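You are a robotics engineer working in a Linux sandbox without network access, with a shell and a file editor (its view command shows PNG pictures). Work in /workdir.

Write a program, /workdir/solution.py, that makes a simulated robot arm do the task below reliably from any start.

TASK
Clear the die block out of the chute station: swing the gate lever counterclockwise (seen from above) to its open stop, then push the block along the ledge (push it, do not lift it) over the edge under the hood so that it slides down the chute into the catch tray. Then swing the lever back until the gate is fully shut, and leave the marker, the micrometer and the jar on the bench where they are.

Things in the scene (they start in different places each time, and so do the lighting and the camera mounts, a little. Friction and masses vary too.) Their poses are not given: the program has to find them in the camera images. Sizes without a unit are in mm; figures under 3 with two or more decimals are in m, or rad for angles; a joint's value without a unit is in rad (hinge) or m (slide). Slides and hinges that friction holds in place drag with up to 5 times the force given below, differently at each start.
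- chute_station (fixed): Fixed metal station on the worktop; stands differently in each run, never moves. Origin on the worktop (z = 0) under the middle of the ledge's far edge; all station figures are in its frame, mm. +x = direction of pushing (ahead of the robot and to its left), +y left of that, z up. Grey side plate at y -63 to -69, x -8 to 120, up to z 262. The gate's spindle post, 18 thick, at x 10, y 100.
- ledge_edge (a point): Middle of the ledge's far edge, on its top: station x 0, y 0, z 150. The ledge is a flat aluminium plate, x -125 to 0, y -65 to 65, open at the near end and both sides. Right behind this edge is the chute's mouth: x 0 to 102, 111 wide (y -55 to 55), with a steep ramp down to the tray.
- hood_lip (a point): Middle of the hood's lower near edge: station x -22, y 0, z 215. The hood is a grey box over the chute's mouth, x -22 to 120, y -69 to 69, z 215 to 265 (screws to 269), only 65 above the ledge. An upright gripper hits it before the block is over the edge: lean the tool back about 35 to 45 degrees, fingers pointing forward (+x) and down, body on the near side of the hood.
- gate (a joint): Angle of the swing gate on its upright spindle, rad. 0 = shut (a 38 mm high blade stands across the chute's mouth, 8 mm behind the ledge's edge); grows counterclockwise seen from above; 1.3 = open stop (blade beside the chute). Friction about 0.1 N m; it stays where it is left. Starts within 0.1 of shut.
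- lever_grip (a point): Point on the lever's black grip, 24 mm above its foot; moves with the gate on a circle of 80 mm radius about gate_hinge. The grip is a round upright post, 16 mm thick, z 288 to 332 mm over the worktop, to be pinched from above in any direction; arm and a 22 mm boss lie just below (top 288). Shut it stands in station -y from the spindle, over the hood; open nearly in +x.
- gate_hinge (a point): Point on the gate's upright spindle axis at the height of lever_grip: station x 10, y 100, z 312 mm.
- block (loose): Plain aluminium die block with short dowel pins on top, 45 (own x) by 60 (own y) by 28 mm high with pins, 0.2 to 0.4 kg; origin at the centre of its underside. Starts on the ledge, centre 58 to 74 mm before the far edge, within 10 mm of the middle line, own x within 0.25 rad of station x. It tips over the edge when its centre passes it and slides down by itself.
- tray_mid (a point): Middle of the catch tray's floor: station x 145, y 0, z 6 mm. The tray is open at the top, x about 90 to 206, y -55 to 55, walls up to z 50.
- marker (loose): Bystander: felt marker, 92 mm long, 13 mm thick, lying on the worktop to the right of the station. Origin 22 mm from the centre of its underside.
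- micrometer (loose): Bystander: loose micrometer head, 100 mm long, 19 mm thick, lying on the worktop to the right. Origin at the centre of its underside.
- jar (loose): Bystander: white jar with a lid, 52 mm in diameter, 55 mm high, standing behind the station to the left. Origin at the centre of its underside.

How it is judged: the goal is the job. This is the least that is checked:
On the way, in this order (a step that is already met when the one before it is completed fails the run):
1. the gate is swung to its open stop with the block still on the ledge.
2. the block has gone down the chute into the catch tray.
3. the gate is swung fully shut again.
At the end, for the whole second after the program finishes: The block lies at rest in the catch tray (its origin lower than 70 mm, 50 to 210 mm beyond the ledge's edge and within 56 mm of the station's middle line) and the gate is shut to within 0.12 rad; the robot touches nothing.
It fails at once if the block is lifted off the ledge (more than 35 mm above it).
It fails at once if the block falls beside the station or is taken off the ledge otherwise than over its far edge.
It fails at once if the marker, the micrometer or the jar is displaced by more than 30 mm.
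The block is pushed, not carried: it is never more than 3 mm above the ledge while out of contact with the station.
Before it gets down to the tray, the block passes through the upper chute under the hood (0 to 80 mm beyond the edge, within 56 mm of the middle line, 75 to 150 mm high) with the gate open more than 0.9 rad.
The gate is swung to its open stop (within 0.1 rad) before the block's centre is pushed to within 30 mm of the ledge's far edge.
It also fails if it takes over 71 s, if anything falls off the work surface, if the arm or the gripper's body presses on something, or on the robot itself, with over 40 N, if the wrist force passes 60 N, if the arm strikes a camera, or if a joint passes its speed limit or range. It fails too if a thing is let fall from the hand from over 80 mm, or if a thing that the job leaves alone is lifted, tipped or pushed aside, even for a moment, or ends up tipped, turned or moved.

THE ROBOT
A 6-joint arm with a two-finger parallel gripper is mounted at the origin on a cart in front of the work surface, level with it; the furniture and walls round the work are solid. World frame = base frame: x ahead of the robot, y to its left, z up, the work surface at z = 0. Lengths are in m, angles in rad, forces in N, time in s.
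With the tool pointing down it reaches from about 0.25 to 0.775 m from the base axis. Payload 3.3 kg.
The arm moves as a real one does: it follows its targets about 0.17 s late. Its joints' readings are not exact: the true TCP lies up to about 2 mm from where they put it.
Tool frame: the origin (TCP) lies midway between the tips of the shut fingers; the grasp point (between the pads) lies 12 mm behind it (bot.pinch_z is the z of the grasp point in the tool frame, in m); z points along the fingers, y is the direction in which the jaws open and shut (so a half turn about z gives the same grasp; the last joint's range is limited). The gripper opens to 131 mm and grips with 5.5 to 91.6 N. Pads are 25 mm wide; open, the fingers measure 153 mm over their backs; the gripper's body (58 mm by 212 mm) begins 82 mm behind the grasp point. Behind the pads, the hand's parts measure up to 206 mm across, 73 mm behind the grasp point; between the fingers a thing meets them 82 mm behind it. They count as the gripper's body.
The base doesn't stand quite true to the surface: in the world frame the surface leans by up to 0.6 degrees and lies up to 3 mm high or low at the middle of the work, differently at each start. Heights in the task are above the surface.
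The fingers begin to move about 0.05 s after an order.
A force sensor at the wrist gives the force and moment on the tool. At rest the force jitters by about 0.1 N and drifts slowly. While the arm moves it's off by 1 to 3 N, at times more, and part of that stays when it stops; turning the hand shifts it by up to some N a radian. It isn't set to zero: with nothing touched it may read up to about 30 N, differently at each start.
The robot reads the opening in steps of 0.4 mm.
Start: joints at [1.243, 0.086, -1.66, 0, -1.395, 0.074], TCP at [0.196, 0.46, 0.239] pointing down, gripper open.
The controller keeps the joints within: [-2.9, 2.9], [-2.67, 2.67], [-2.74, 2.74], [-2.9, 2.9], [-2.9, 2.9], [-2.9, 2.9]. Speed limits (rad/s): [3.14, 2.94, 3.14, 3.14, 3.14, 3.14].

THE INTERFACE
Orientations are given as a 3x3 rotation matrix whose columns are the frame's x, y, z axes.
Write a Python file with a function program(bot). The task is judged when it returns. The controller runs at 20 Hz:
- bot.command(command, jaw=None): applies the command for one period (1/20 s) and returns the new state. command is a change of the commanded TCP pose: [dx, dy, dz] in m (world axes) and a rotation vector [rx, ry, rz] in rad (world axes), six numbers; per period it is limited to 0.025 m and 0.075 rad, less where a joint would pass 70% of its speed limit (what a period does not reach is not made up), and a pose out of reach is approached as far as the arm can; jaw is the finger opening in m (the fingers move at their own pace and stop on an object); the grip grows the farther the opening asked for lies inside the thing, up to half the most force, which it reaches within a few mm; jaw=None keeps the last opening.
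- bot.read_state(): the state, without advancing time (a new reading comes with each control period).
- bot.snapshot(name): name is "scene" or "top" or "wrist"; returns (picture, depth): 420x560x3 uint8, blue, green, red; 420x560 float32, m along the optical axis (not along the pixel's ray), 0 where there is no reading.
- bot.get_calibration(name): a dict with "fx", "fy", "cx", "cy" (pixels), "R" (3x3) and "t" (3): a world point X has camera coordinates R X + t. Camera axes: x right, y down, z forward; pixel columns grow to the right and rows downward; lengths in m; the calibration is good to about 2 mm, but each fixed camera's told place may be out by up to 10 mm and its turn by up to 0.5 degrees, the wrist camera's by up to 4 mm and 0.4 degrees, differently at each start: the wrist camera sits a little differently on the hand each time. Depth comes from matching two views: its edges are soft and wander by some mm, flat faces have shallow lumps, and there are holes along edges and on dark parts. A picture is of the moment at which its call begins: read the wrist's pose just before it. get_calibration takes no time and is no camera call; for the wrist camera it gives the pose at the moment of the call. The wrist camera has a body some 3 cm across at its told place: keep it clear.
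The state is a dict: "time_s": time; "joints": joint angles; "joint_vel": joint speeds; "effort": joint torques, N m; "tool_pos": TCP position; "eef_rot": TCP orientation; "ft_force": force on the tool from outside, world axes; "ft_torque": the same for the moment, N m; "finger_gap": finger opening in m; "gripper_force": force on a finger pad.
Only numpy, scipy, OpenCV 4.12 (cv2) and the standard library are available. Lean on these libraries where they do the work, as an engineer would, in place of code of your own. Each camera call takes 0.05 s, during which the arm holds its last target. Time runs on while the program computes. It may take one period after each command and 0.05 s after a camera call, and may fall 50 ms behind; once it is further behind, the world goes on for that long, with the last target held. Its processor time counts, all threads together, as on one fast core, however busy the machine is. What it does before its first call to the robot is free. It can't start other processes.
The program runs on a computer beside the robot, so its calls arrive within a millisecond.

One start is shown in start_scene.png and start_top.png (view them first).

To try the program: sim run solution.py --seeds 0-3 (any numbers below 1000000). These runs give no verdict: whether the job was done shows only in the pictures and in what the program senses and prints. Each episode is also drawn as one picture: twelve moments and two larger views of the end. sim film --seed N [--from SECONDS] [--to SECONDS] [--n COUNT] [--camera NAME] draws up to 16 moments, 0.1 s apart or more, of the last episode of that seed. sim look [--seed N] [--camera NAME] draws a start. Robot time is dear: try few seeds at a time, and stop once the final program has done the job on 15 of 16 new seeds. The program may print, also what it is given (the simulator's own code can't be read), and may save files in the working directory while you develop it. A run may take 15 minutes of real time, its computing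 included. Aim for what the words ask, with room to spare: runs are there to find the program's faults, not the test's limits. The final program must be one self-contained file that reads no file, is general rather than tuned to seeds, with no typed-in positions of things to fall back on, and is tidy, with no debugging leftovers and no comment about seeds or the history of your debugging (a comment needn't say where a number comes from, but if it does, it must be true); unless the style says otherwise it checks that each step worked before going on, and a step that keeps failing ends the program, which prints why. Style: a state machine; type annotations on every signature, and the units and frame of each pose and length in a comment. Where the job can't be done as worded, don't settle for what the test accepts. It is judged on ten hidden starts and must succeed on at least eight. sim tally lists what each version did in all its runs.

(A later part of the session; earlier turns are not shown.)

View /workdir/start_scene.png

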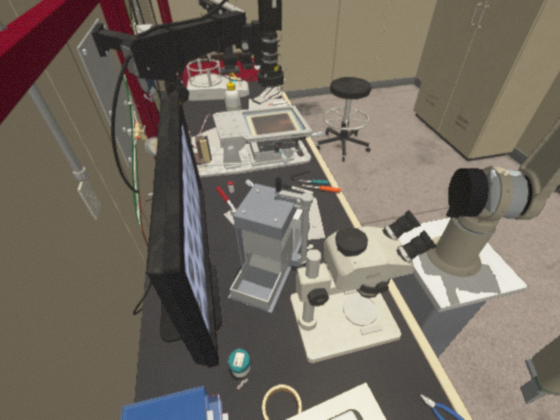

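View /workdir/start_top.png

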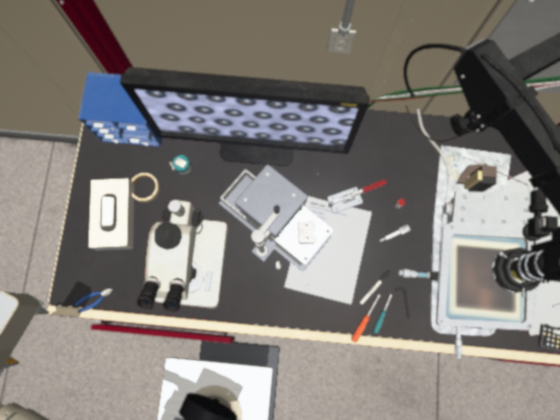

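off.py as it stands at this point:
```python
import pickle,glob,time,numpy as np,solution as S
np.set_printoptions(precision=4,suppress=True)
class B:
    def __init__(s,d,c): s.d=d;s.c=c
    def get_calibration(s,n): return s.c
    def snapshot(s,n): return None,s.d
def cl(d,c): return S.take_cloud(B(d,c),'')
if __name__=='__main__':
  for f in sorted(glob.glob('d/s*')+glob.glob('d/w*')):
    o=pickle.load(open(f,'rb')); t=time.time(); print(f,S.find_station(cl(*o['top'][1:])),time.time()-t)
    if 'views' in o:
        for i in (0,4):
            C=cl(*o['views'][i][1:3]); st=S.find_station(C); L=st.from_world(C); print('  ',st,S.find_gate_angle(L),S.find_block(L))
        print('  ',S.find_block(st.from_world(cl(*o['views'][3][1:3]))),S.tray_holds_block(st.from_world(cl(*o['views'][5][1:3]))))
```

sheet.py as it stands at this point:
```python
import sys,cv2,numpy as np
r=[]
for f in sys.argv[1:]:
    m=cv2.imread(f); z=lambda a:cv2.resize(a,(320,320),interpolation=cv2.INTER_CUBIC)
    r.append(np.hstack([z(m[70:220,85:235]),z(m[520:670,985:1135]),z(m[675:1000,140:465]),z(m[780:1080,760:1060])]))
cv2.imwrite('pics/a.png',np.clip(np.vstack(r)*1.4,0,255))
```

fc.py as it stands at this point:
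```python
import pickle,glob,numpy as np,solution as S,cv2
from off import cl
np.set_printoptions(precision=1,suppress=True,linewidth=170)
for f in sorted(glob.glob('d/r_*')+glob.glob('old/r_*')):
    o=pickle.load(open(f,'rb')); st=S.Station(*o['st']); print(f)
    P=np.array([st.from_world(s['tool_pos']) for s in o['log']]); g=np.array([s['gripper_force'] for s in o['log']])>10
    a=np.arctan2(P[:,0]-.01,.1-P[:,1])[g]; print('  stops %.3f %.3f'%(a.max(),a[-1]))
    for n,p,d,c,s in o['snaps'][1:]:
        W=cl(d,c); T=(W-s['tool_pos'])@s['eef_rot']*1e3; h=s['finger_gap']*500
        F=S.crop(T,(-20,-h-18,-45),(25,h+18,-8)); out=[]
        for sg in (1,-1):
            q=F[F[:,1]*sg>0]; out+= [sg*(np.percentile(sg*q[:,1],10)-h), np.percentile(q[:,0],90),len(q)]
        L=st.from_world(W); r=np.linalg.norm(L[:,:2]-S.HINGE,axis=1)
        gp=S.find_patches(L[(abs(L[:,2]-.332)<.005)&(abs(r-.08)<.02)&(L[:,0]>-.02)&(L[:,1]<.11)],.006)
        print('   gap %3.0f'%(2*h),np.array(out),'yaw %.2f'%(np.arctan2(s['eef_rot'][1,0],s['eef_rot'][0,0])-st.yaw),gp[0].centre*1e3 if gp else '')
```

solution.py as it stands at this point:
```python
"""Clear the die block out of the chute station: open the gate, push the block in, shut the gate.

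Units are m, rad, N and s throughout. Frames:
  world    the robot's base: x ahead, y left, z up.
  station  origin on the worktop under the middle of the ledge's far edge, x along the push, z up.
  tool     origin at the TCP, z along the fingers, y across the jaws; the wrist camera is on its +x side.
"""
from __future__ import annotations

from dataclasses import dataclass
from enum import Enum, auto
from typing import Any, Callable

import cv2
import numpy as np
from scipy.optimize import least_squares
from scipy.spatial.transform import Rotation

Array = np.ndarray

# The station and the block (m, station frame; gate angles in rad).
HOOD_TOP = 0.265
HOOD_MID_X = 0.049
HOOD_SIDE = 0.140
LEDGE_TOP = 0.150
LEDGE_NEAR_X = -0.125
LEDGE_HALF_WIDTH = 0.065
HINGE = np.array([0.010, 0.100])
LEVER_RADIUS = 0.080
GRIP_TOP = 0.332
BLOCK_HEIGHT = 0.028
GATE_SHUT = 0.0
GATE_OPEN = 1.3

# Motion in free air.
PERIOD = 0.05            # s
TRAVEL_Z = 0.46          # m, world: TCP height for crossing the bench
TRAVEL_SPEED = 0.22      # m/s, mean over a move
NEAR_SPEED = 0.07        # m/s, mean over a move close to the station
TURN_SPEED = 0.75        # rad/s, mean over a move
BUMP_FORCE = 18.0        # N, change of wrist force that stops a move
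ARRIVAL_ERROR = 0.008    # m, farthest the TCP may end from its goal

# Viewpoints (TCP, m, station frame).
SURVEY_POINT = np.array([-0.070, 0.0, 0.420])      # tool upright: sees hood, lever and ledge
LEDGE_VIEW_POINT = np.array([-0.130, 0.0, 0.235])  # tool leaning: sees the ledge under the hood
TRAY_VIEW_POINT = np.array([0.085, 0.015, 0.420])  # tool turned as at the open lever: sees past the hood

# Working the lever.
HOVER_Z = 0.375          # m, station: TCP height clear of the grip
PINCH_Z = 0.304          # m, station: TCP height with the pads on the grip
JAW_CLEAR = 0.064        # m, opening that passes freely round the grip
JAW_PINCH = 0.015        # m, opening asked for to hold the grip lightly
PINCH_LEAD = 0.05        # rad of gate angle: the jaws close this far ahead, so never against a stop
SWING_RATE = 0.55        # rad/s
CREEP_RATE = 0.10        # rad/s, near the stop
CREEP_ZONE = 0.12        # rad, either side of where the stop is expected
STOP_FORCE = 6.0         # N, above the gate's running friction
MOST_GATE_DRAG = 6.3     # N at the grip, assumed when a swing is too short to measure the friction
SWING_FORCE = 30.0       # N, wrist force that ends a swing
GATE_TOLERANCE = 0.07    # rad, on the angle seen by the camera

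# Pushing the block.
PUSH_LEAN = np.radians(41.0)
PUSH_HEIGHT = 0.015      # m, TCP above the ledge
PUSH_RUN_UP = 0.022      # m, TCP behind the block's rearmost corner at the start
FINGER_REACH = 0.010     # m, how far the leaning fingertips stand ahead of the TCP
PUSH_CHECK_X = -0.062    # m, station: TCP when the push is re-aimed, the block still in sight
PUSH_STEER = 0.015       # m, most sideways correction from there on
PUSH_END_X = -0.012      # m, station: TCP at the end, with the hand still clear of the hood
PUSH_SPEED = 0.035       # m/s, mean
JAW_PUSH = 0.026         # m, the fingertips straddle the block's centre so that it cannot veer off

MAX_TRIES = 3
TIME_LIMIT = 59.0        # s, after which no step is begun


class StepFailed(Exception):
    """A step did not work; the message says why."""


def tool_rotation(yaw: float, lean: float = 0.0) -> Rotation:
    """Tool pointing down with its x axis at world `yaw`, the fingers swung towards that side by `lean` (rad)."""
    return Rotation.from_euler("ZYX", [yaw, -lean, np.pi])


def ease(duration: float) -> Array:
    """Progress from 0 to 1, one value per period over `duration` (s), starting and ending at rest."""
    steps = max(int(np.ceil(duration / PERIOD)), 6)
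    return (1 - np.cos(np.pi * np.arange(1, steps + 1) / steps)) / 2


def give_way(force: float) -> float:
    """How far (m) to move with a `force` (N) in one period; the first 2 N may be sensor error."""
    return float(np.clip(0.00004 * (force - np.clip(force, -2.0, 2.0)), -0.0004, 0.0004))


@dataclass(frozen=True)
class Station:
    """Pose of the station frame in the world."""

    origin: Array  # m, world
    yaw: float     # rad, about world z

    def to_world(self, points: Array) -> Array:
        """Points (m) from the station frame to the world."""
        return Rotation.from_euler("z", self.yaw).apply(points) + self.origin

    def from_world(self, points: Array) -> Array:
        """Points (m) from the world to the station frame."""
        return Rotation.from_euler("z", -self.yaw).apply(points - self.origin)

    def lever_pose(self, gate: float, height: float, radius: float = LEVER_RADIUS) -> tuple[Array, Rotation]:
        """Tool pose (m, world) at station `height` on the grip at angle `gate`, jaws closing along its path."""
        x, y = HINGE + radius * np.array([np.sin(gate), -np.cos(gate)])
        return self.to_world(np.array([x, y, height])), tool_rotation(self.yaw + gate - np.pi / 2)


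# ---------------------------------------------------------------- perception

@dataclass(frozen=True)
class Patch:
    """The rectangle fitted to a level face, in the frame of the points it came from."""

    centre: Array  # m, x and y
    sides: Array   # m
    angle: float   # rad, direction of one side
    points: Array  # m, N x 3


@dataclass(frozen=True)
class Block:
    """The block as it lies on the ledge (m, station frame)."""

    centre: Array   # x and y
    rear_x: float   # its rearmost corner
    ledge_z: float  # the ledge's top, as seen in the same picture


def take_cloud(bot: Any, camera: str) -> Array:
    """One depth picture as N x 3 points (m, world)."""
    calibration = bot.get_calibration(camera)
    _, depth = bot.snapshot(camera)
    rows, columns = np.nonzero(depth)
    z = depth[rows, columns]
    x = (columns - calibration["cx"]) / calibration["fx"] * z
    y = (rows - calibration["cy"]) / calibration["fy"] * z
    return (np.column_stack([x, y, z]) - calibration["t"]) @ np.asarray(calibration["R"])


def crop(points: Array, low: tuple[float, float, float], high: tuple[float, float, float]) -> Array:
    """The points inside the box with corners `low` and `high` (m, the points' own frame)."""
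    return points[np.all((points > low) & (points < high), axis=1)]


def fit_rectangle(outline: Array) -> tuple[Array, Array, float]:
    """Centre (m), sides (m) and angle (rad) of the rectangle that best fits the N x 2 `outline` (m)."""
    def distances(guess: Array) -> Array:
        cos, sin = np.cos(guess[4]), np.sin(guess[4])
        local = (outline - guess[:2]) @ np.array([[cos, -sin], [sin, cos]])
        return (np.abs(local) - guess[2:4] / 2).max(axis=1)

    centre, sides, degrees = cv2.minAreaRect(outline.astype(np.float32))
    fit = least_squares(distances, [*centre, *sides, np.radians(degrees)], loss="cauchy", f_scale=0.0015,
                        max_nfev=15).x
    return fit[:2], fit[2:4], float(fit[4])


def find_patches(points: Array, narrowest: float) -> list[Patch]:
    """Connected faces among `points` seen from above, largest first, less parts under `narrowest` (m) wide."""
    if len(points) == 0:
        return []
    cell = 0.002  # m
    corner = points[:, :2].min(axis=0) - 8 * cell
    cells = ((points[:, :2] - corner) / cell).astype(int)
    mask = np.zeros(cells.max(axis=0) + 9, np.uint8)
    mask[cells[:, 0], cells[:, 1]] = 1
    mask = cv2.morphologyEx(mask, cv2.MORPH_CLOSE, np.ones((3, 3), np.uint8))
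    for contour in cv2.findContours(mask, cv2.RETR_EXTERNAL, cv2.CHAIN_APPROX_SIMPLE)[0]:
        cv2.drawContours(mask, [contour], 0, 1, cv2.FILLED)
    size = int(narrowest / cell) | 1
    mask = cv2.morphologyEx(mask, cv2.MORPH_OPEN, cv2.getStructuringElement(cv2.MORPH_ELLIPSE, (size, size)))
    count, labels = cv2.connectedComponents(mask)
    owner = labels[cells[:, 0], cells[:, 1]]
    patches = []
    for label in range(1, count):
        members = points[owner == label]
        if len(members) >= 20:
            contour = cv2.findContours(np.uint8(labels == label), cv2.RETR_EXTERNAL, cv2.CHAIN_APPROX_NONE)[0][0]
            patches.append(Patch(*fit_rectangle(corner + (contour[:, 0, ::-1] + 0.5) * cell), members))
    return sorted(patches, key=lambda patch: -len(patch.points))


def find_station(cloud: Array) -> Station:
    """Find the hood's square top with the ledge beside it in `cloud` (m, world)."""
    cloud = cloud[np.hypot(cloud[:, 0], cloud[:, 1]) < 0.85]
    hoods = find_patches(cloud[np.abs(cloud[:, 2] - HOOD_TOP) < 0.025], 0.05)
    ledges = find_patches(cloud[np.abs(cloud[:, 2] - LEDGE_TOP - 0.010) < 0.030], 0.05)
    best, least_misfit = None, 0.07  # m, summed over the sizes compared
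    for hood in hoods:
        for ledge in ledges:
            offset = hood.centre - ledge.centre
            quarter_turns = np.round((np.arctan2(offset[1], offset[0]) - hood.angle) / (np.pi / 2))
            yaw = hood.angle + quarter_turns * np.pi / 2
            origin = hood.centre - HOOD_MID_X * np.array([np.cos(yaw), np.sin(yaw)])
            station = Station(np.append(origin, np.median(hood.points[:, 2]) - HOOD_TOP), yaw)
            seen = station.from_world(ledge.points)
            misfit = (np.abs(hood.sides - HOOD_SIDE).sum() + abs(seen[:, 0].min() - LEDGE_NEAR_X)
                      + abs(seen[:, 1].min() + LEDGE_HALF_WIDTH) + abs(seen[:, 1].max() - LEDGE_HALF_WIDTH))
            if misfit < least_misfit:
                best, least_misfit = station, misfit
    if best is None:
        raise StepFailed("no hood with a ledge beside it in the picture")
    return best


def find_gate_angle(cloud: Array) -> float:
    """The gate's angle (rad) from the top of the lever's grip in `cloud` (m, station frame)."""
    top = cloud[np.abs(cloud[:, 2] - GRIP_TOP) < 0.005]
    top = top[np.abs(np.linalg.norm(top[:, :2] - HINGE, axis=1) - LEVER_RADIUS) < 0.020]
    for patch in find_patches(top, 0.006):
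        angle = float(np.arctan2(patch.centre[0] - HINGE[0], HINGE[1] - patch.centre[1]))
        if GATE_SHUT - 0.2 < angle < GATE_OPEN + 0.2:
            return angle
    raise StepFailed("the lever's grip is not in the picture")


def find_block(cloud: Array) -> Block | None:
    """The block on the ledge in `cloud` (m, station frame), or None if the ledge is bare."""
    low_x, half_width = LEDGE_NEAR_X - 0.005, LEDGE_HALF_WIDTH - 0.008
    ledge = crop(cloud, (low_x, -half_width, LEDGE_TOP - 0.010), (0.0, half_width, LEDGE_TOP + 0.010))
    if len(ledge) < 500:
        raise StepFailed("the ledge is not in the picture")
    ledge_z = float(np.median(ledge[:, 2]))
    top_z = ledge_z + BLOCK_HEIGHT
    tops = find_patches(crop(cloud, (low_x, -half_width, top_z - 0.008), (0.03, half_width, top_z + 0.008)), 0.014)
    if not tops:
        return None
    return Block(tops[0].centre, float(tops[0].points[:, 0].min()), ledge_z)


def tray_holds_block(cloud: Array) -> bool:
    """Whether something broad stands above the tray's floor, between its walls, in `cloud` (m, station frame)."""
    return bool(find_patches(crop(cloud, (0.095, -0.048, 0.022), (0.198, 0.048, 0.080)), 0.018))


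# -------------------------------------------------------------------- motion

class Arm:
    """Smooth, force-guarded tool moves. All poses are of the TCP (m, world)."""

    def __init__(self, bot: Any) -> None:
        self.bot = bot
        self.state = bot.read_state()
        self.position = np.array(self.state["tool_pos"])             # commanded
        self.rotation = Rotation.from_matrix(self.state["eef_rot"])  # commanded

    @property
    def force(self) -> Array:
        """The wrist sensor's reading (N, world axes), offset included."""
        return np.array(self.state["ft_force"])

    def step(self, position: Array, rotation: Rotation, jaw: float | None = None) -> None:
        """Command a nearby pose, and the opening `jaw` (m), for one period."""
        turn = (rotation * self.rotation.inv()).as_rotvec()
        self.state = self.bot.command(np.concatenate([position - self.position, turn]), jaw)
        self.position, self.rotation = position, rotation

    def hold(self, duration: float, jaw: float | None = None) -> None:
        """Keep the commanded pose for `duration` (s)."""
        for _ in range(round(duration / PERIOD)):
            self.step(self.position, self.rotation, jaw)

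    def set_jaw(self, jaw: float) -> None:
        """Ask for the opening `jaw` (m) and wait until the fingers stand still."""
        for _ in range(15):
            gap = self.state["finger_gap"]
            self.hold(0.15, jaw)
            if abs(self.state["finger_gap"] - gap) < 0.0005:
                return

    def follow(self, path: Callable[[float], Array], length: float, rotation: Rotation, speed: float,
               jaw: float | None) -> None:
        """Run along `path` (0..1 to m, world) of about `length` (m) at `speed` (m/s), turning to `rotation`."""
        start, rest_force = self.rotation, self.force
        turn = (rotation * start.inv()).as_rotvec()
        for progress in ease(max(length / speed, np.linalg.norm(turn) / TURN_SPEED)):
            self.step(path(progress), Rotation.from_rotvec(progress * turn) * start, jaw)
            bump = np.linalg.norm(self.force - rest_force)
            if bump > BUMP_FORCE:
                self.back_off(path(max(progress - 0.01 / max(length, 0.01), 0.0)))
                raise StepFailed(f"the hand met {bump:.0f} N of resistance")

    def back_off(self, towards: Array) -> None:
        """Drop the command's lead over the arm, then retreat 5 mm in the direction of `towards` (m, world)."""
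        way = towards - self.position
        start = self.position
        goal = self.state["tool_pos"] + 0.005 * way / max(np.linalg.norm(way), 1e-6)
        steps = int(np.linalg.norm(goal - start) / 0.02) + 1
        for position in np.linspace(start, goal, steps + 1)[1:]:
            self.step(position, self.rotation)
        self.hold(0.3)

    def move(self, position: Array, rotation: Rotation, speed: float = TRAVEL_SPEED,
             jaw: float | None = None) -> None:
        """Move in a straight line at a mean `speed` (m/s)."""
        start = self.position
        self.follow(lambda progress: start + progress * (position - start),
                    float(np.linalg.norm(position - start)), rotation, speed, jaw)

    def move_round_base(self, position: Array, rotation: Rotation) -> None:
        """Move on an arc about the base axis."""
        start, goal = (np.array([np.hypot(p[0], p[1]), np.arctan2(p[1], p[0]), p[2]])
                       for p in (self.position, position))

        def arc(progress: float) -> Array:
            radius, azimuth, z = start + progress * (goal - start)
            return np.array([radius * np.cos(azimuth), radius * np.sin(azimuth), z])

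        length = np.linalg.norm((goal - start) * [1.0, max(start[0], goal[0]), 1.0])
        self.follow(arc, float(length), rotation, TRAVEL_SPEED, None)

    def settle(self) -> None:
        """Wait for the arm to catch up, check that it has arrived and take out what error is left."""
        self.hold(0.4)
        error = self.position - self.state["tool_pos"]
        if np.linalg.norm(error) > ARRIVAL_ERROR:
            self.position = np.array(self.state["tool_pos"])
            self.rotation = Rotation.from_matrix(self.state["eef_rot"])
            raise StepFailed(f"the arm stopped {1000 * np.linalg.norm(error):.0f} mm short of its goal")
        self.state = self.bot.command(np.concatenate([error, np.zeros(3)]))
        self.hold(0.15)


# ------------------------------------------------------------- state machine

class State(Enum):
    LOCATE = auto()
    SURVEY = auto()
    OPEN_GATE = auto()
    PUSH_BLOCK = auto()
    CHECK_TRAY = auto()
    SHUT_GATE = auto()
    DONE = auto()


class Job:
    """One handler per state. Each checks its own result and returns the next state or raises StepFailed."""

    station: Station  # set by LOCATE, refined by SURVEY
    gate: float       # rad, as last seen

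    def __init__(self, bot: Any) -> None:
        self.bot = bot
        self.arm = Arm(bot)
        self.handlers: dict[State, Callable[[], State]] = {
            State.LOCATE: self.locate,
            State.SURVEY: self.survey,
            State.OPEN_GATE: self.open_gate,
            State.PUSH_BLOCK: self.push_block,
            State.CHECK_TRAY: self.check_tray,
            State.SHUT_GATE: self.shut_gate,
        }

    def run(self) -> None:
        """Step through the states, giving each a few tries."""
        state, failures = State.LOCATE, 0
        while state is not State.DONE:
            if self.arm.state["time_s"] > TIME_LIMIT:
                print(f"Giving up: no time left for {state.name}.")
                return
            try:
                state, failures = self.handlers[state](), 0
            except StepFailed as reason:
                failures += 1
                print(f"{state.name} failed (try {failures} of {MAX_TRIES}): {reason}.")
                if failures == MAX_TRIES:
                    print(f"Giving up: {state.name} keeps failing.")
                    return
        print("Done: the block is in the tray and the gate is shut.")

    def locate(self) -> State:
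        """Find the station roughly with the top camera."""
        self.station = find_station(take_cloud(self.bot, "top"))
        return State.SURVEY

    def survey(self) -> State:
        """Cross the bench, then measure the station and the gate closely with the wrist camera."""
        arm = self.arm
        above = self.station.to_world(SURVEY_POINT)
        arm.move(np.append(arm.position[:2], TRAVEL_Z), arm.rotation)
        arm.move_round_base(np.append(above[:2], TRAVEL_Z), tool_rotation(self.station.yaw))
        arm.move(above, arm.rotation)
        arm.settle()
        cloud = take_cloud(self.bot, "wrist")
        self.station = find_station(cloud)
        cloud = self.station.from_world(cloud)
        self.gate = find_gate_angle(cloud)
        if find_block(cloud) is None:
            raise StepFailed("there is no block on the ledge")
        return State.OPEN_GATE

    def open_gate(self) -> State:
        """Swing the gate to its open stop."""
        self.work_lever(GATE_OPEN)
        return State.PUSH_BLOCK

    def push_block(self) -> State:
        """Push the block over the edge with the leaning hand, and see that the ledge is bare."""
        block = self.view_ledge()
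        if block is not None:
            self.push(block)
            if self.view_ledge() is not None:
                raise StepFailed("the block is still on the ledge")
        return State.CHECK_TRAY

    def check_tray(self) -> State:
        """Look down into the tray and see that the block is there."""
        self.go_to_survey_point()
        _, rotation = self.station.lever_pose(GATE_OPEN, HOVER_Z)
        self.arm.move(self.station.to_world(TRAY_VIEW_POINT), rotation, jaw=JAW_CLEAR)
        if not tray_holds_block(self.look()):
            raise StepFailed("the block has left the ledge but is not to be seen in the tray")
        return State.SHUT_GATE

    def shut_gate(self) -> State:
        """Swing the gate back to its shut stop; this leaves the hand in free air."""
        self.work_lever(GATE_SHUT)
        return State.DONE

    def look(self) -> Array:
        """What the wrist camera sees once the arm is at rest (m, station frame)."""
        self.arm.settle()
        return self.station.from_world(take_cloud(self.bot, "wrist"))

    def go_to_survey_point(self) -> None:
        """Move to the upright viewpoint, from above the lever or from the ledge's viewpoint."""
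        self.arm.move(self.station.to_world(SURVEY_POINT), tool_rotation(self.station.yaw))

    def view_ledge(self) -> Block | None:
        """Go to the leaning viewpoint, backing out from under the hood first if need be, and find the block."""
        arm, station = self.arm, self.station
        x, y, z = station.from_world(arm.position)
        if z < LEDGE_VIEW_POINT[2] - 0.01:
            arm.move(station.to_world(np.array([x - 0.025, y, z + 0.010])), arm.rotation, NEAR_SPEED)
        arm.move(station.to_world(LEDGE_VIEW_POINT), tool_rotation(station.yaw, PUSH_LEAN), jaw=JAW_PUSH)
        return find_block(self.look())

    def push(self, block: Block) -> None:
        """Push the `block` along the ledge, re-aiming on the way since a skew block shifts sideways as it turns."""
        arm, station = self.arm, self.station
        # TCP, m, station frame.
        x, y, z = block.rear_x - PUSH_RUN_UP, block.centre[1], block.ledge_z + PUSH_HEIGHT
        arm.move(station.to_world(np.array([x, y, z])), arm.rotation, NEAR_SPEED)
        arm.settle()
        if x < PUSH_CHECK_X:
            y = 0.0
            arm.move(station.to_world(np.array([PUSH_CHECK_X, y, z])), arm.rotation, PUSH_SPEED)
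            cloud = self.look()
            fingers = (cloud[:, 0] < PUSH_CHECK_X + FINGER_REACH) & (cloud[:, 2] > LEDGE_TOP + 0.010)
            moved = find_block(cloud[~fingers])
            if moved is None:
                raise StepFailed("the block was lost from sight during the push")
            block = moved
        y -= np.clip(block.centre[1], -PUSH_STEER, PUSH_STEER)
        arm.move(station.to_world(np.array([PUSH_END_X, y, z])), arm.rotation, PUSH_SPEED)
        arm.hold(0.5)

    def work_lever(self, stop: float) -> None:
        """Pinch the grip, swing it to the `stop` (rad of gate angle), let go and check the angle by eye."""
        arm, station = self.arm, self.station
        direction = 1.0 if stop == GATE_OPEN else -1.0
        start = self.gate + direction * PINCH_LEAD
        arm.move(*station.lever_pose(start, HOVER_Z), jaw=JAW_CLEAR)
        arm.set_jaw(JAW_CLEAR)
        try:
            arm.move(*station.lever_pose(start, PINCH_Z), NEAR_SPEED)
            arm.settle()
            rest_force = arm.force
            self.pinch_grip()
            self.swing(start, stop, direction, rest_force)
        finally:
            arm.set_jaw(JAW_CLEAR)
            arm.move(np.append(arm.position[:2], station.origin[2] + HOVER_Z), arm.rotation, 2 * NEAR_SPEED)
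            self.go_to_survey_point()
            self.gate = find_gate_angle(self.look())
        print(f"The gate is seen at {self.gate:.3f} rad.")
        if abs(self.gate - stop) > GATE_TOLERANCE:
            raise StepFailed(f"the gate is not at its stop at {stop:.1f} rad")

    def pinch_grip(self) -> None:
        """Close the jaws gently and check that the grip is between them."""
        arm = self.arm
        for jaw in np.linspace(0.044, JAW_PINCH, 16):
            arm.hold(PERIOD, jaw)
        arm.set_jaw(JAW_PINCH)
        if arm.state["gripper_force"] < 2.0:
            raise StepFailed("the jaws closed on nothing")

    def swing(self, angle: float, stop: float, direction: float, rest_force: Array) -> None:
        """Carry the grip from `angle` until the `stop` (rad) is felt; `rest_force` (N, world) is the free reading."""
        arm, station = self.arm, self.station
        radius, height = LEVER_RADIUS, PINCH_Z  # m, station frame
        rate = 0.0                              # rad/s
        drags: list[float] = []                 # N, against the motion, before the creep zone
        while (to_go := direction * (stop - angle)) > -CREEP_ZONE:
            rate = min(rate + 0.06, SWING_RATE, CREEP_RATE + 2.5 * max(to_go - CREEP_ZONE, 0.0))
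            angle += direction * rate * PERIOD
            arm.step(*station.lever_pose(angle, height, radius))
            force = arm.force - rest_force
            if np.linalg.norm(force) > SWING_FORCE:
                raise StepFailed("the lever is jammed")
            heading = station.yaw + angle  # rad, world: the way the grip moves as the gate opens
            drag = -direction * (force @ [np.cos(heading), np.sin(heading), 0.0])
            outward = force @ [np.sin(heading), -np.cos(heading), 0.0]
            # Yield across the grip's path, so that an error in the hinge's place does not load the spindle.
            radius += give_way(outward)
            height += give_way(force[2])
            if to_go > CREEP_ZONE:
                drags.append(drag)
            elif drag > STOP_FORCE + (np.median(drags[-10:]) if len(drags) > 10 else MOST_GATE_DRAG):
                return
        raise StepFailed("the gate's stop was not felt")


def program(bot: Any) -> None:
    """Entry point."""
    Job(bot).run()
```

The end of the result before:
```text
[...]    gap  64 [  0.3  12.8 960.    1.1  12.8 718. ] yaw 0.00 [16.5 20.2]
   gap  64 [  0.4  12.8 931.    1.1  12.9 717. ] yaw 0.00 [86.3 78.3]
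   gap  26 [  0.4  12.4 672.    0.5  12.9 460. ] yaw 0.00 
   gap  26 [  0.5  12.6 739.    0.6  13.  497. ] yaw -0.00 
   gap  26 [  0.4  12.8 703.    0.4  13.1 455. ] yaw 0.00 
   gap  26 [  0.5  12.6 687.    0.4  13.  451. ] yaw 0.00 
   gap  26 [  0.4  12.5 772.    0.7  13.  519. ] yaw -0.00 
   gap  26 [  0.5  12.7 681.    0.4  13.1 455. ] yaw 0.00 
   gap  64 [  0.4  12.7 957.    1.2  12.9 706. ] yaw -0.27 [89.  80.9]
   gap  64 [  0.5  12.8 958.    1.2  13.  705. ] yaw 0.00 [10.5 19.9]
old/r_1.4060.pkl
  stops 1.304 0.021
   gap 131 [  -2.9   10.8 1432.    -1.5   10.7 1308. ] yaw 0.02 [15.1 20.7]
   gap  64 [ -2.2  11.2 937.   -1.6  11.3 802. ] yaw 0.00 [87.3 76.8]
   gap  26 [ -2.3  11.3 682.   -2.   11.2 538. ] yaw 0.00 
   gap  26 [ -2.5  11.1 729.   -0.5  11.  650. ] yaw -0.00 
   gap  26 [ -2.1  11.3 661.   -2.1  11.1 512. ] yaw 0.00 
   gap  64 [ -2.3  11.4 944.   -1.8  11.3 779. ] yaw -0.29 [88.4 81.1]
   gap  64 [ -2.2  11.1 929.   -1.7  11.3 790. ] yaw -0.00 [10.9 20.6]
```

```bash
cd /workdir; python3 - <<'E'
s=open('solution.py').read()
def rep(a,b):
    global s
    assert s.count(a)==1,a
    s=s.replace(a,b)
rep('''def fit_rectangle(''','''def find_camera_error(cloud: Array, gap: float) -> Array:
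    """How far (m, tool frame) the fingers, `gap` (m) apart, appear from their true place in `cloud` (m, tool frame)."""
    reach = gap / 2 + 0.018
    fingers = crop(cloud, (-0.020, -reach, -0.045), (0.025, reach, -0.008))
    left, right = fingers[fingers[:, 1] > 0], fingers[fingers[:, 1] < 0]
    if min(len(left), len(right)) < 100:
        raise StepFailed("the fingers are not in the wrist camera's picture")
    near_edge = np.percentile(fingers[:, 0], 90)
    between_pads = (np.percentile(left[:, 1], 10) + np.percentile(right[:, 1], 90)) / 2
    return np.array([near_edge - FINGER_HALF_WIDTH, between_pads, 0.0])


def take_wrist_cloud(bot: Any) -> Array:
    """The wrist camera's points (m, world), with its mounting error taken out by reference to the fingers."""
    state = bot.read_state()
    cloud = take_cloud(bot, "wrist")
    axes = np.asarray(state["eef_rot"])
    return cloud - axes @ find_camera_error((cloud - state["tool_pos"]) @ axes, state["finger_gap"])


def fit_rectangle(''')
rep('''cloud = take_cloud(self.bot, "wrist")
        self.station''','''cloud = take_wrist_cloud(self.bot)
        self.station''')
rep('''from_world(take_cloud(self.bot, "wrist"))''','''from_world(take_wrist_cloud(self.bot))''')
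rep('''# Motion in free air.
''','''FINGER_HALF_WIDTH = 0.012  # m, along tool x

# Motion in free air.
''')
rep('''CREEP_ZONE = 0.12        # rad, either side of where the stop is expected
''','''CREEP_ZONE = 0.12        # rad, before where the stop is expected
STOP_SEARCH = 0.20       # rad, how far beyond that the stop is still felt for
''')
rep("> -CREEP_ZONE:","> -STOP_SEARCH:")
rep("TIME_LIMIT = 59.0        # s, after which no step is begun","TIME_LIMIT = 59.0        # s, after which no step is begun")
open('solution.py','w').write(s)
E
python3 - <<'E'
import pickle,glob,time,solution as S,numpy as np
from off import B
np.set_printoptions(precision=4,suppress=True)
def wc(x):
    b=B(x[2],x[3]); b.read_state=lambda:x[4]; return S.take_wrist_cloud(b)
for f in sorted(glob.glob('d/r_*')+glob.glob('old/r_*')):
  o=pickle.load(open(f,'rb')); old=S.Station(*o['st']); t=time.time(); st=S.find_station(wc(o['snaps'][1])); t=time.time()-t
  P=np.array([st.from_world(s['tool_pos']) for s in o['log']]); g=np.array([s['gripper_force'] for s in o['log']])>10
  a=np.arctan2(P[:,0]-.01,.1-P[:,1])[g]; print(f,'stops %.3f %.3f'%(a.max(),a[-1]),old.from_world(st.origin),round(t,3))
  for x in o['snaps'][1:]:
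    L=st.from_world(wc(x)); z=st.from_world(x[4]['tool_pos'])
    if z[2]>.4 and z[0]<0: print('   gate %.3f'%S.find_gate_angle(L))
    elif z[2]>.3: print('   tray',S.tray_holds_block(L))
    elif z[2]>.2: print('  ',S.find_block(L))
E
```

```text
d/r_1.0752.pkl stops 1.374 1.368 [-0.0018  0.0041 -0.    ] 0.052
   gate 0.055
   gate 1.311
   gate 1.309
   gate 1.310
old/r_0.9406.pkl stops 1.322 -0.015 [0.002  0.0015 0.    ] 0.041
   gate 0.042
   gate 1.281
   Block(centre=array([-0.062 ,  0.0088]), rear_x=-0.09700181965383436, ledge_z=0.14889179357551346)
   None
   tray True
   gate -0.015
old/r_0.9531.pkl stops 1.344 -0.014 [0.0026 0.0012 0.    ] 0.036
   gate 0.021
   gate 1.295
   Block(centre=array([-0.0633,  0.0021]), rear_x=-0.09746822524863462, ledge_z=0.14900426178367754)
   None
   tray True
   gate -0.020
old/r_1.2114.pkl stops 1.335 0.003 [-0.0004  0.0007 -0.    ] 0.035
   gate 0.079
   gate 0.076
   gate 1.293
   Block(centre=array([-0.072 , -0.0042]), rear_x=-0.10291808840157698, ledge_z=0.14852515226437854)
   Block(centre=array([-0.0214, -0.0086]), rear_x=-0.05013839296959836, ledge_z=0.14832003109521097)
   Block(centre=array([-0.022 , -0.0085]), rear_x=-0.05002210796932081, ledge_z=0.14840622854340763)
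   None
   tray True
   gate -0.001
old/r_1.4060.pkl stops 1.327 0.006 [ 0.0012 -0.0022  0.    ] 0.039
   gate 0.065
   gate 1.282
   Block(centre=array([-0.0699, -0.0005]), rear_x=-0.10355546059554617, ledge_z=0.1494328705863507)
   None
   tray True
   gate 0.001
```

```bash
cd /workdir; sed -i 's|the jaws close this far ahead, so never against a stop|the jaws close this far ahead, away from the stop behind|' solution.py; sim run solution.py --seeds 109,201-203 | grep -v drawn
```

```text
seed 109: ran (42.4 s)
  peaks (forces smoothed over 0.04 s; joint_speed as a share of its limit): {'wrist_N': 16.67, 'joint_speed': 0.41}
  printed:
    The gate is seen at 1.308 rad.
    The gate is seen at 0.005 rad.
    Done: the block is in the tray and the gate is shut.
seed 201: ran (42.3 s)
  peaks (forces smoothed over 0.04 s; joint_speed as a share of its limit): {'wrist_N': 10.94, 'joint_speed': 0.4}
  printed:
    The gate is seen at 1.292 rad.
    The gate is seen at -0.004 rad.
    Done: the block is in the tray and the gate is shut.
seed 202: ran (42.4 s)
  peaks (forces smoothed over 0.04 s; joint_speed as a share of its limit): {'wrist_N': 21.28, 'joint_speed': 0.4}
  printed:
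    The gate is seen at 1.299 rad.
    The gate is seen at -0.009 rad.
    Done: the block is in the tray and the gate is shut.
seed 203: ran (42.25 s)
  peaks (forces smoothed over 0.04 s; joint_speed as a share of its limit): {'wrist_N': 13.82, 'joint_speed': 0.4}
  printed:
    The gate is seen at 1.297 rad.
    The gate is seen at -0.010 rad.
    Done: the block is in the tray and the gate is shut.
4 run
```

```bash
cd /workdir; sim run solution.py --seeds 204-209 | grep -v drawn
```

```text
seed 204: ran (41.6 s)
  peaks (forces smoothed over 0.04 s; joint_speed as a share of its limit): {'wrist_N': 15.57, 'joint_speed': 0.41}
  printed:
    The gate is seen at 1.282 rad.
    The gate is seen at -0.012 rad.
    Done: the block is in the tray and the gate is shut.
seed 205: ran (42.2 s)
  peaks (forces smoothed over 0.04 s; joint_speed as a share of its limit): {'wrist_N': 13.92, 'joint_speed': 0.4}
  printed:
    The gate is seen at 1.277 rad.
    The gate is seen at -0.013 rad.
    Done: the block is in the tray and the gate is shut.
seed 206: ran (42.2 s)
  peaks (forces smoothed over 0.04 s; joint_speed as a share of its limit): {'wrist_N': 13.18, 'joint_speed': 0.4}
  printed:
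    The gate is seen at 1.307 rad.
    The gate is seen at -0.003 rad.
    Done: the block is in the tray and the gate is shut.
seed 207: ran (42.0 s)
  peaks (forces smoothed over 0.04 s; joint_speed as a share of its limit): {'wrist_N': 11.12, 'joint_speed': 0.41}
  printed:
    The gate is seen at 1.276 rad.
    The gate is seen at -0.016 rad.
    Done: the block is in the tray and the gate is shut.
seed 208: ran (42.3 s)
  peaks (forces smoothed over 0.04 s; joint_speed as a share of its limit): {'wrist_N': 16.38, 'joint_speed': 0.41}
  printed:
    The gate is seen at 1.286 rad.
    The gate is seen at -0.007 rad.
    Done: the block is in the tray and the gate is shut.
seed 209: ran (42.1 s)
  peaks (forces smoothed over 0.04 s; joint_speed as a share of its limit): {'wrist_N': 17.19, 'joint_speed': 0.41}
  printed:
    The gate is seen at 1.268 rad.
    The gate is seen at -0.011 rad.
    Done: the block is in the tray and the gate is shut.
6 run
```

```bash
cd /workdir; sim run solution.py --seeds 210-216 | grep -v drawn; cat > sheet.py <<'E'
import glob,cv2,numpy as np
t=[]
for s in range(201,217):
    m=cv2.imread(sorted(glob.glob('pics/film_*_%d.png'%s))[-1]); z=lambda a:cv2.resize(a,(225,225),interpolation=cv2.INTER_CUBIC)
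    t.append(np.hstack([z(m[70:220,85:235]),z(m[520:670,985:1135]),z(m[675:1000,140:465]),z(m[780:1080,780:1080])]))
cv2.imwrite('pics/a.png',cv2.convertScaleAbs(np.vstack([np.hstack(t[i:i+2]) for i in range(0,16,2)]),alpha=1.25))
E
python3 sheet.py; sim tally
```

View /workdir/pics/a.png

```bash
cd /workdir; sed -n '1,50p;395,560p' solution.py; awk 'length>120' solution.py
```

```text
seed 210: ran (42.3 s)
  peaks (forces smoothed over 0.04 s; joint_speed as a share of its limit): {'wrist_N': 15.45, 'joint_speed': 0.42}
  printed:
    The gate is seen at 1.292 rad.
    The gate is seen at 0.001 rad.
    Done: the block is in the tray and the gate is shut.
seed 211: ran (42.3 s)
  peaks (forces smoothed over 0.04 s; joint_speed as a share of its limit): {'wrist_N': 14.3, 'joint_speed': 0.4}
  printed:
    The gate is seen at 1.288 rad.
    The gate is seen at -0.003 rad.
    Done: the block is in the tray and the gate is shut.
seed 212: ran (42.6 s)
  peaks (forces smoothed over 0.04 s; joint_speed as a share of its limit): {'wrist_N': 12.18, 'joint_speed': 0.4}
  printed:
    The gate is seen at 1.307 rad.
    The gate is seen at -0.007 rad.
    Done: the block is in the tray and the gate is shut.
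seed 213: ran (42.15 s)
  peaks (forces smoothed over 0.04 s; joint_speed as a share of its limit): {'wrist_N': 18.42, 'joint_speed': 0.4}
  printed:
    The gate is seen at 1.294 rad.
    The gate is seen at 0.001 rad.
    Done: the block is in the tray and the gate is shut.
seed 214: ran (42.45 s)
  peaks (forces smoothed over 0.04 s; joint_speed as a share of its limit): {'wrist_N': 19.08, 'joint_speed': 0.41}
  printed:
    The gate is seen at 1.292 rad.
    The gate is seen at -0.018 rad.
    Done: the block is in the tray and the gate is shut.
seed 215: ran (42.45 s)
  peaks (forces smoothed over 0.04 s; joint_speed as a share of its limit): {'wrist_N': 13.8, 'joint_speed': 0.4}
  printed:
    The gate is seen at 1.302 rad.
    The gate is seen at 0.009 rad.
    Done: the block is in the tray and the gate is shut.
seed 216: ran (41.85 s)
  peaks (forces smoothed over 0.04 s; joint_speed as a share of its limit): {'wrist_N': 18.3, 'joint_speed': 0.4}
  printed:
    The gate is seen at 1.285 rad.
    The gate is seen at -0.002 rad.
    Done: the block is in the tray and the gate is shut.
7 run
version 1, cap.py: 4 runs, on seeds 0-3; peak wrist force 0 N, highest fall 0 mm, largest shift of a thing to be left alone 0 mm
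version 2, cap.py: 2 runs, on seeds 0,3; peak wrist force 2 N, highest fall 0 mm, largest shift of a thing to be left alone 0 mm
version 3, dev.py: 1 runs, on seeds 0; peak wrist force 13 N, highest fall 45 mm, largest shift of a thing to be left alone 0 mm
version 4, dev.py: 4 runs, on seeds 0-3; peak wrist force 24 N, highest fall 0 mm, largest shift of a thing to be left alone 0 mm
version 5, dev.py: 3 runs, on seeds 0-2; peak wrist force 15 N, highest fall 54 mm, largest shift of a thing to be left alone 0 mm
version 6, fault.py: 1 runs, on seeds 3; peak wrist force 10 N, highest fall 48 mm, largest shift of a thing to be left alone 0 mm
version 7, solution.py: 10 runs, on seeds 101-110; peak wrist force 20 N, highest fall 54 mm, largest shift of a thing to be left alone 0 mm
version 8, dev.py: 1 runs, on seeds 109; peak wrist force 20 N, highest fall 0 mm, largest shift of a thing to be left alone 0 mm
version 9, solution.py as it stands: 17 runs, on seeds 109,201-216; peak wrist force 21 N, highest fall 55 mm, largest shift of a thing to be left alone 0 mm
```

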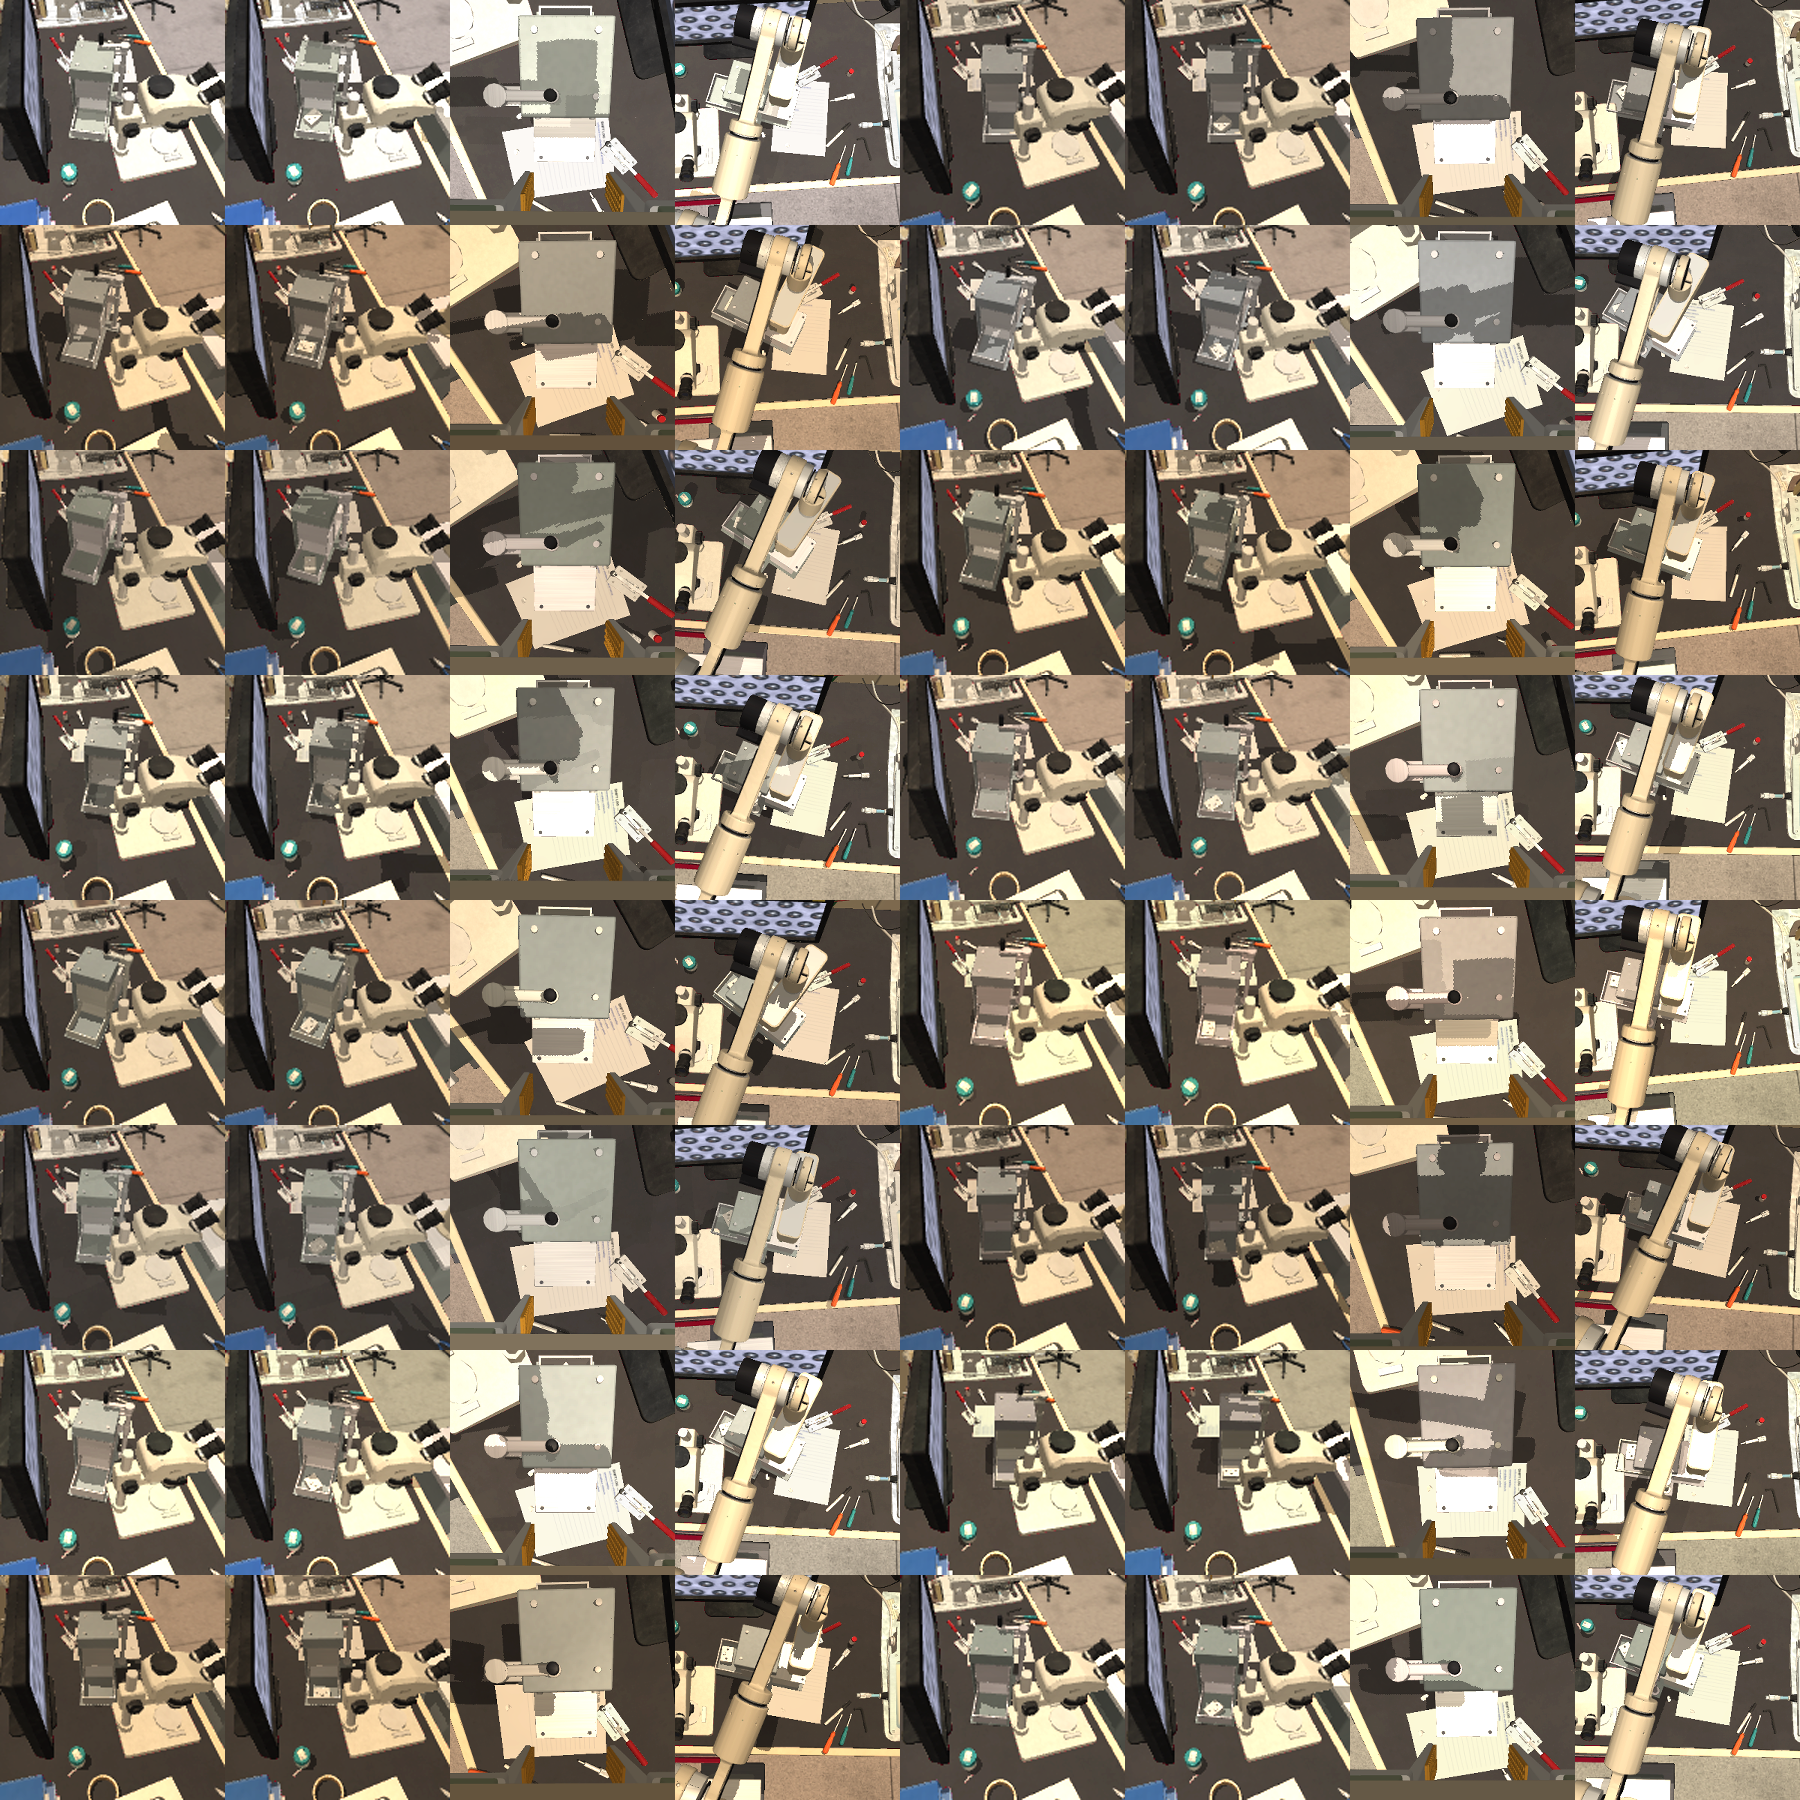

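```text
"""Clear the die block out of the chute station: open the gate, push the block in, shut the gate.

Units are m, rad, N and s throughout. Frames:
  world    the robot's base: x ahead, y left, z up.
  station  origin on the worktop under the middle of the ledge's far edge, x along the push, z up.
  tool     origin at the TCP, z along the fingers, y across the jaws; the wrist camera is on its +x side.
"""
from __future__ import annotations

from dataclasses import dataclass
from enum import Enum, auto
from typing import Any, Callable

import cv2
import numpy as np
from scipy.optimize import least_squares
from scipy.spatial.transform import Rotation

Array = np.ndarray

# The station and the block (m, station frame; gate angles in rad).
HOOD_TOP = 0.265
HOOD_MID_X = 0.049
HOOD_SIDE = 0.140
LEDGE_TOP = 0.150
LEDGE_NEAR_X = -0.125
LEDGE_HALF_WIDTH = 0.065
HINGE = np.array([0.010, 0.100])
LEVER_RADIUS = 0.080
GRIP_TOP = 0.332
BLOCK_HEIGHT = 0.028
GATE_SHUT = 0.0
GATE_OPEN = 1.3

FINGER_HALF_WIDTH = 0.012  # m, along tool x

# Motion in free air.
PERIOD = 0.05            # s
TRAVEL_Z = 0.46          # m, world: TCP height for crossing the bench
TRAVEL_SPEED = 0.22      # m/s, mean over a move
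NEAR_SPEED = 0.07        # m/s, mean over a move close to the station
TURN_SPEED = 0.75        # rad/s, mean over a move
BUMP_FORCE = 18.0        # N, change of wrist force that stops a move
ARRIVAL_ERROR = 0.008    # m, farthest the TCP may end from its goal

# Viewpoints (TCP, m, station frame).
SURVEY_POINT = np.array([-0.070, 0.0, 0.420])      # tool upright: sees hood, lever and ledge
LEDGE_VIEW_POINT = np.array([-0.130, 0.0, 0.235])  # tool leaning: sees the ledge under the hood
TRAY_VIEW_POINT = np.array([0.085, 0.015, 0.420])  # tool turned as at the open lever: sees past the hood

            try:
                state, failures = self.handlers[state](), 0
            except StepFailed as reason:
                failures += 1
                print(f"{state.name} failed (try {failures} of {MAX_TRIES}): {reason}.")
                if failures == MAX_TRIES:
                    print(f"Giving up: {state.name} keeps failing.")
                    return
        print("Done: the block is in the tray and the gate is shut.")

    def locate(self) -> State:
        """Find the station roughly with the top camera."""
        self.station = find_station(take_cloud(self.bot, "top"))
        return State.SURVEY

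    def survey(self) -> State:
        """Cross the bench, then measure the station and the gate closely with the wrist camera."""
        arm = self.arm
        above = self.station.to_world(SURVEY_POINT)
        arm.move(np.append(arm.position[:2], TRAVEL_Z), arm.rotation)
        arm.move_round_base(np.append(above[:2], TRAVEL_Z), tool_rotation(self.station.yaw))
        arm.move(above, arm.rotation)
        arm.settle()
        cloud = take_wrist_cloud(self.bot)
        self.station = find_station(cloud)
        cloud = self.station.from_world(cloud)
        self.gate = find_gate_angle(cloud)
        if find_block(cloud) is None:
            raise StepFailed("there is no block on the ledge")
        return State.OPEN_GATE

    def open_gate(self) -> State:
        """Swing the gate to its open stop."""
        self.work_lever(GATE_OPEN)
        return State.PUSH_BLOCK

    def push_block(self) -> State:
        """Push the block over the edge with the leaning hand, and see that the ledge is bare."""
        block = self.view_ledge()
        if block is not None:
            self.push(block)
            if self.view_ledge() is not None:
                raise StepFailed("the block is still on the ledge")
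        return State.CHECK_TRAY

    def check_tray(self) -> State:
        """Look down into the tray and see that the block is there."""
        self.go_to_survey_point()
        _, rotation = self.station.lever_pose(GATE_OPEN, HOVER_Z)
        self.arm.move(self.station.to_world(TRAY_VIEW_POINT), rotation, jaw=JAW_CLEAR)
        if not tray_holds_block(self.look()):
            raise StepFailed("the block has left the ledge but is not to be seen in the tray")
        return State.SHUT_GATE

    def shut_gate(self) -> State:
        """Swing the gate back to its shut stop; this leaves the hand in free air."""
        self.work_lever(GATE_SHUT)
        return State.DONE

    def look(self) -> Array:
        """What the wrist camera sees once the arm is at rest (m, station frame)."""
        self.arm.settle()
        return self.station.from_world(take_wrist_cloud(self.bot))

    def go_to_survey_point(self) -> None:
        """Move to the upright viewpoint, from above the lever or from the ledge's viewpoint."""
        self.arm.move(self.station.to_world(SURVEY_POINT), tool_rotation(self.station.yaw))

    def view_ledge(self) -> Block | None:
        """Go to the leaning viewpoint, backing out from under the hood first if need be, and find the block."""
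        arm, station = self.arm, self.station
        x, y, z = station.from_world(arm.position)
        if z < LEDGE_VIEW_POINT[2] - 0.01:
            arm.move(station.to_world(np.array([x - 0.025, y, z + 0.010])), arm.rotation, NEAR_SPEED)
        arm.move(station.to_world(LEDGE_VIEW_POINT), tool_rotation(station.yaw, PUSH_LEAN), jaw=JAW_PUSH)
        return find_block(self.look())

    def push(self, block: Block) -> None:
        """Push the `block` along the ledge, re-aiming on the way since a skew block shifts sideways as it turns."""
        arm, station = self.arm, self.station
        # TCP, m, station frame.
        x, y, z = block.rear_x - PUSH_RUN_UP, block.centre[1], block.ledge_z + PUSH_HEIGHT
        arm.move(station.to_world(np.array([x, y, z])), arm.rotation, NEAR_SPEED)
        arm.settle()
        if x < PUSH_CHECK_X:
            y = 0.0
            arm.move(station.to_world(np.array([PUSH_CHECK_X, y, z])), arm.rotation, PUSH_SPEED)
            cloud = self.look()
            fingers = (cloud[:, 0] < PUSH_CHECK_X + FINGER_REACH) & (cloud[:, 2] > LEDGE_TOP + 0.010)
            moved = find_block(cloud[~fingers])
            if moved is None:
                raise StepFailed("the block was lost from sight during the push")
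            block = moved
        y -= np.clip(block.centre[1], -PUSH_STEER, PUSH_STEER)
        arm.move(station.to_world(np.array([PUSH_END_X, y, z])), arm.rotation, PUSH_SPEED)
        arm.hold(0.5)

    def work_lever(self, stop: float) -> None:
        """Pinch the grip, swing it to the `stop` (rad of gate angle), let go and check the angle by eye."""
        arm, station = self.arm, self.station
        direction = 1.0 if stop == GATE_OPEN else -1.0
        start = self.gate + direction * PINCH_LEAD
        arm.move(*station.lever_pose(start, HOVER_Z), jaw=JAW_CLEAR)
        arm.set_jaw(JAW_CLEAR)
        try:
            arm.move(*station.lever_pose(start, PINCH_Z), NEAR_SPEED)
            arm.settle()
            rest_force = arm.force
            self.pinch_grip()
            self.swing(start, stop, direction, rest_force)
        finally:
            arm.set_jaw(JAW_CLEAR)
            arm.move(np.append(arm.position[:2], station.origin[2] + HOVER_Z), arm.rotation, 2 * NEAR_SPEED)
            self.go_to_survey_point()
            self.gate = find_gate_angle(self.look())
        print(f"The gate is seen at {self.gate:.3f} rad.")
        if abs(self.gate - stop) > GATE_TOLERANCE:
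            raise StepFailed(f"the gate is not at its stop at {stop:.1f} rad")

    def pinch_grip(self) -> None:
        """Close the jaws gently and check that the grip is between them."""
        arm = self.arm
        for jaw in np.linspace(0.044, JAW_PINCH, 16):
            arm.hold(PERIOD, jaw)
        arm.set_jaw(JAW_PINCH)
        if arm.state["gripper_force"] < 2.0:
            raise StepFailed("the jaws closed on nothing")

    def swing(self, angle: float, stop: float, direction: float, rest_force: Array) -> None:
        """Carry the grip from `angle` until the `stop` (rad) is felt; `rest_force` (N, world) is the free reading."""
        arm, station = self.arm, self.station
        radius, height = LEVER_RADIUS, PINCH_Z  # m, station frame
        rate = 0.0                              # rad/s
        drags: list[float] = []                 # N, against the motion, before the creep zone
        while (to_go := direction * (stop - angle)) > -STOP_SEARCH:
            rate = min(rate + 0.06, SWING_RATE, CREEP_RATE + 2.5 * max(to_go - CREEP_ZONE, 0.0))
            angle += direction * rate * PERIOD
            arm.step(*station.lever_pose(angle, height, radius))
            force = arm.force - rest_force
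            if np.linalg.norm(force) > SWING_FORCE:
                raise StepFailed("the lever is jammed")
            heading = station.yaw + angle  # rad, world: the way the grip moves as the gate opens
            drag = -direction * (force @ [np.cos(heading), np.sin(heading), 0.0])
            outward = force @ [np.sin(heading), -np.cos(heading), 0.0]
            # Yield across the grip's path, so that an error in the hinge's place does not load the spindle.
            radius += give_way(outward)
            height += give_way(force[2])
            if to_go > CREEP_ZONE:
                drags.append(drag)
            elif drag > STOP_FORCE + (np.median(drags[-10:]) if len(drags) > 10 else MOST_GATE_DRAG):
                return
        raise StepFailed("the gate's stop was not felt")


def program(bot: Any) -> None:
    """Entry point."""
    Job(bot).run()
```

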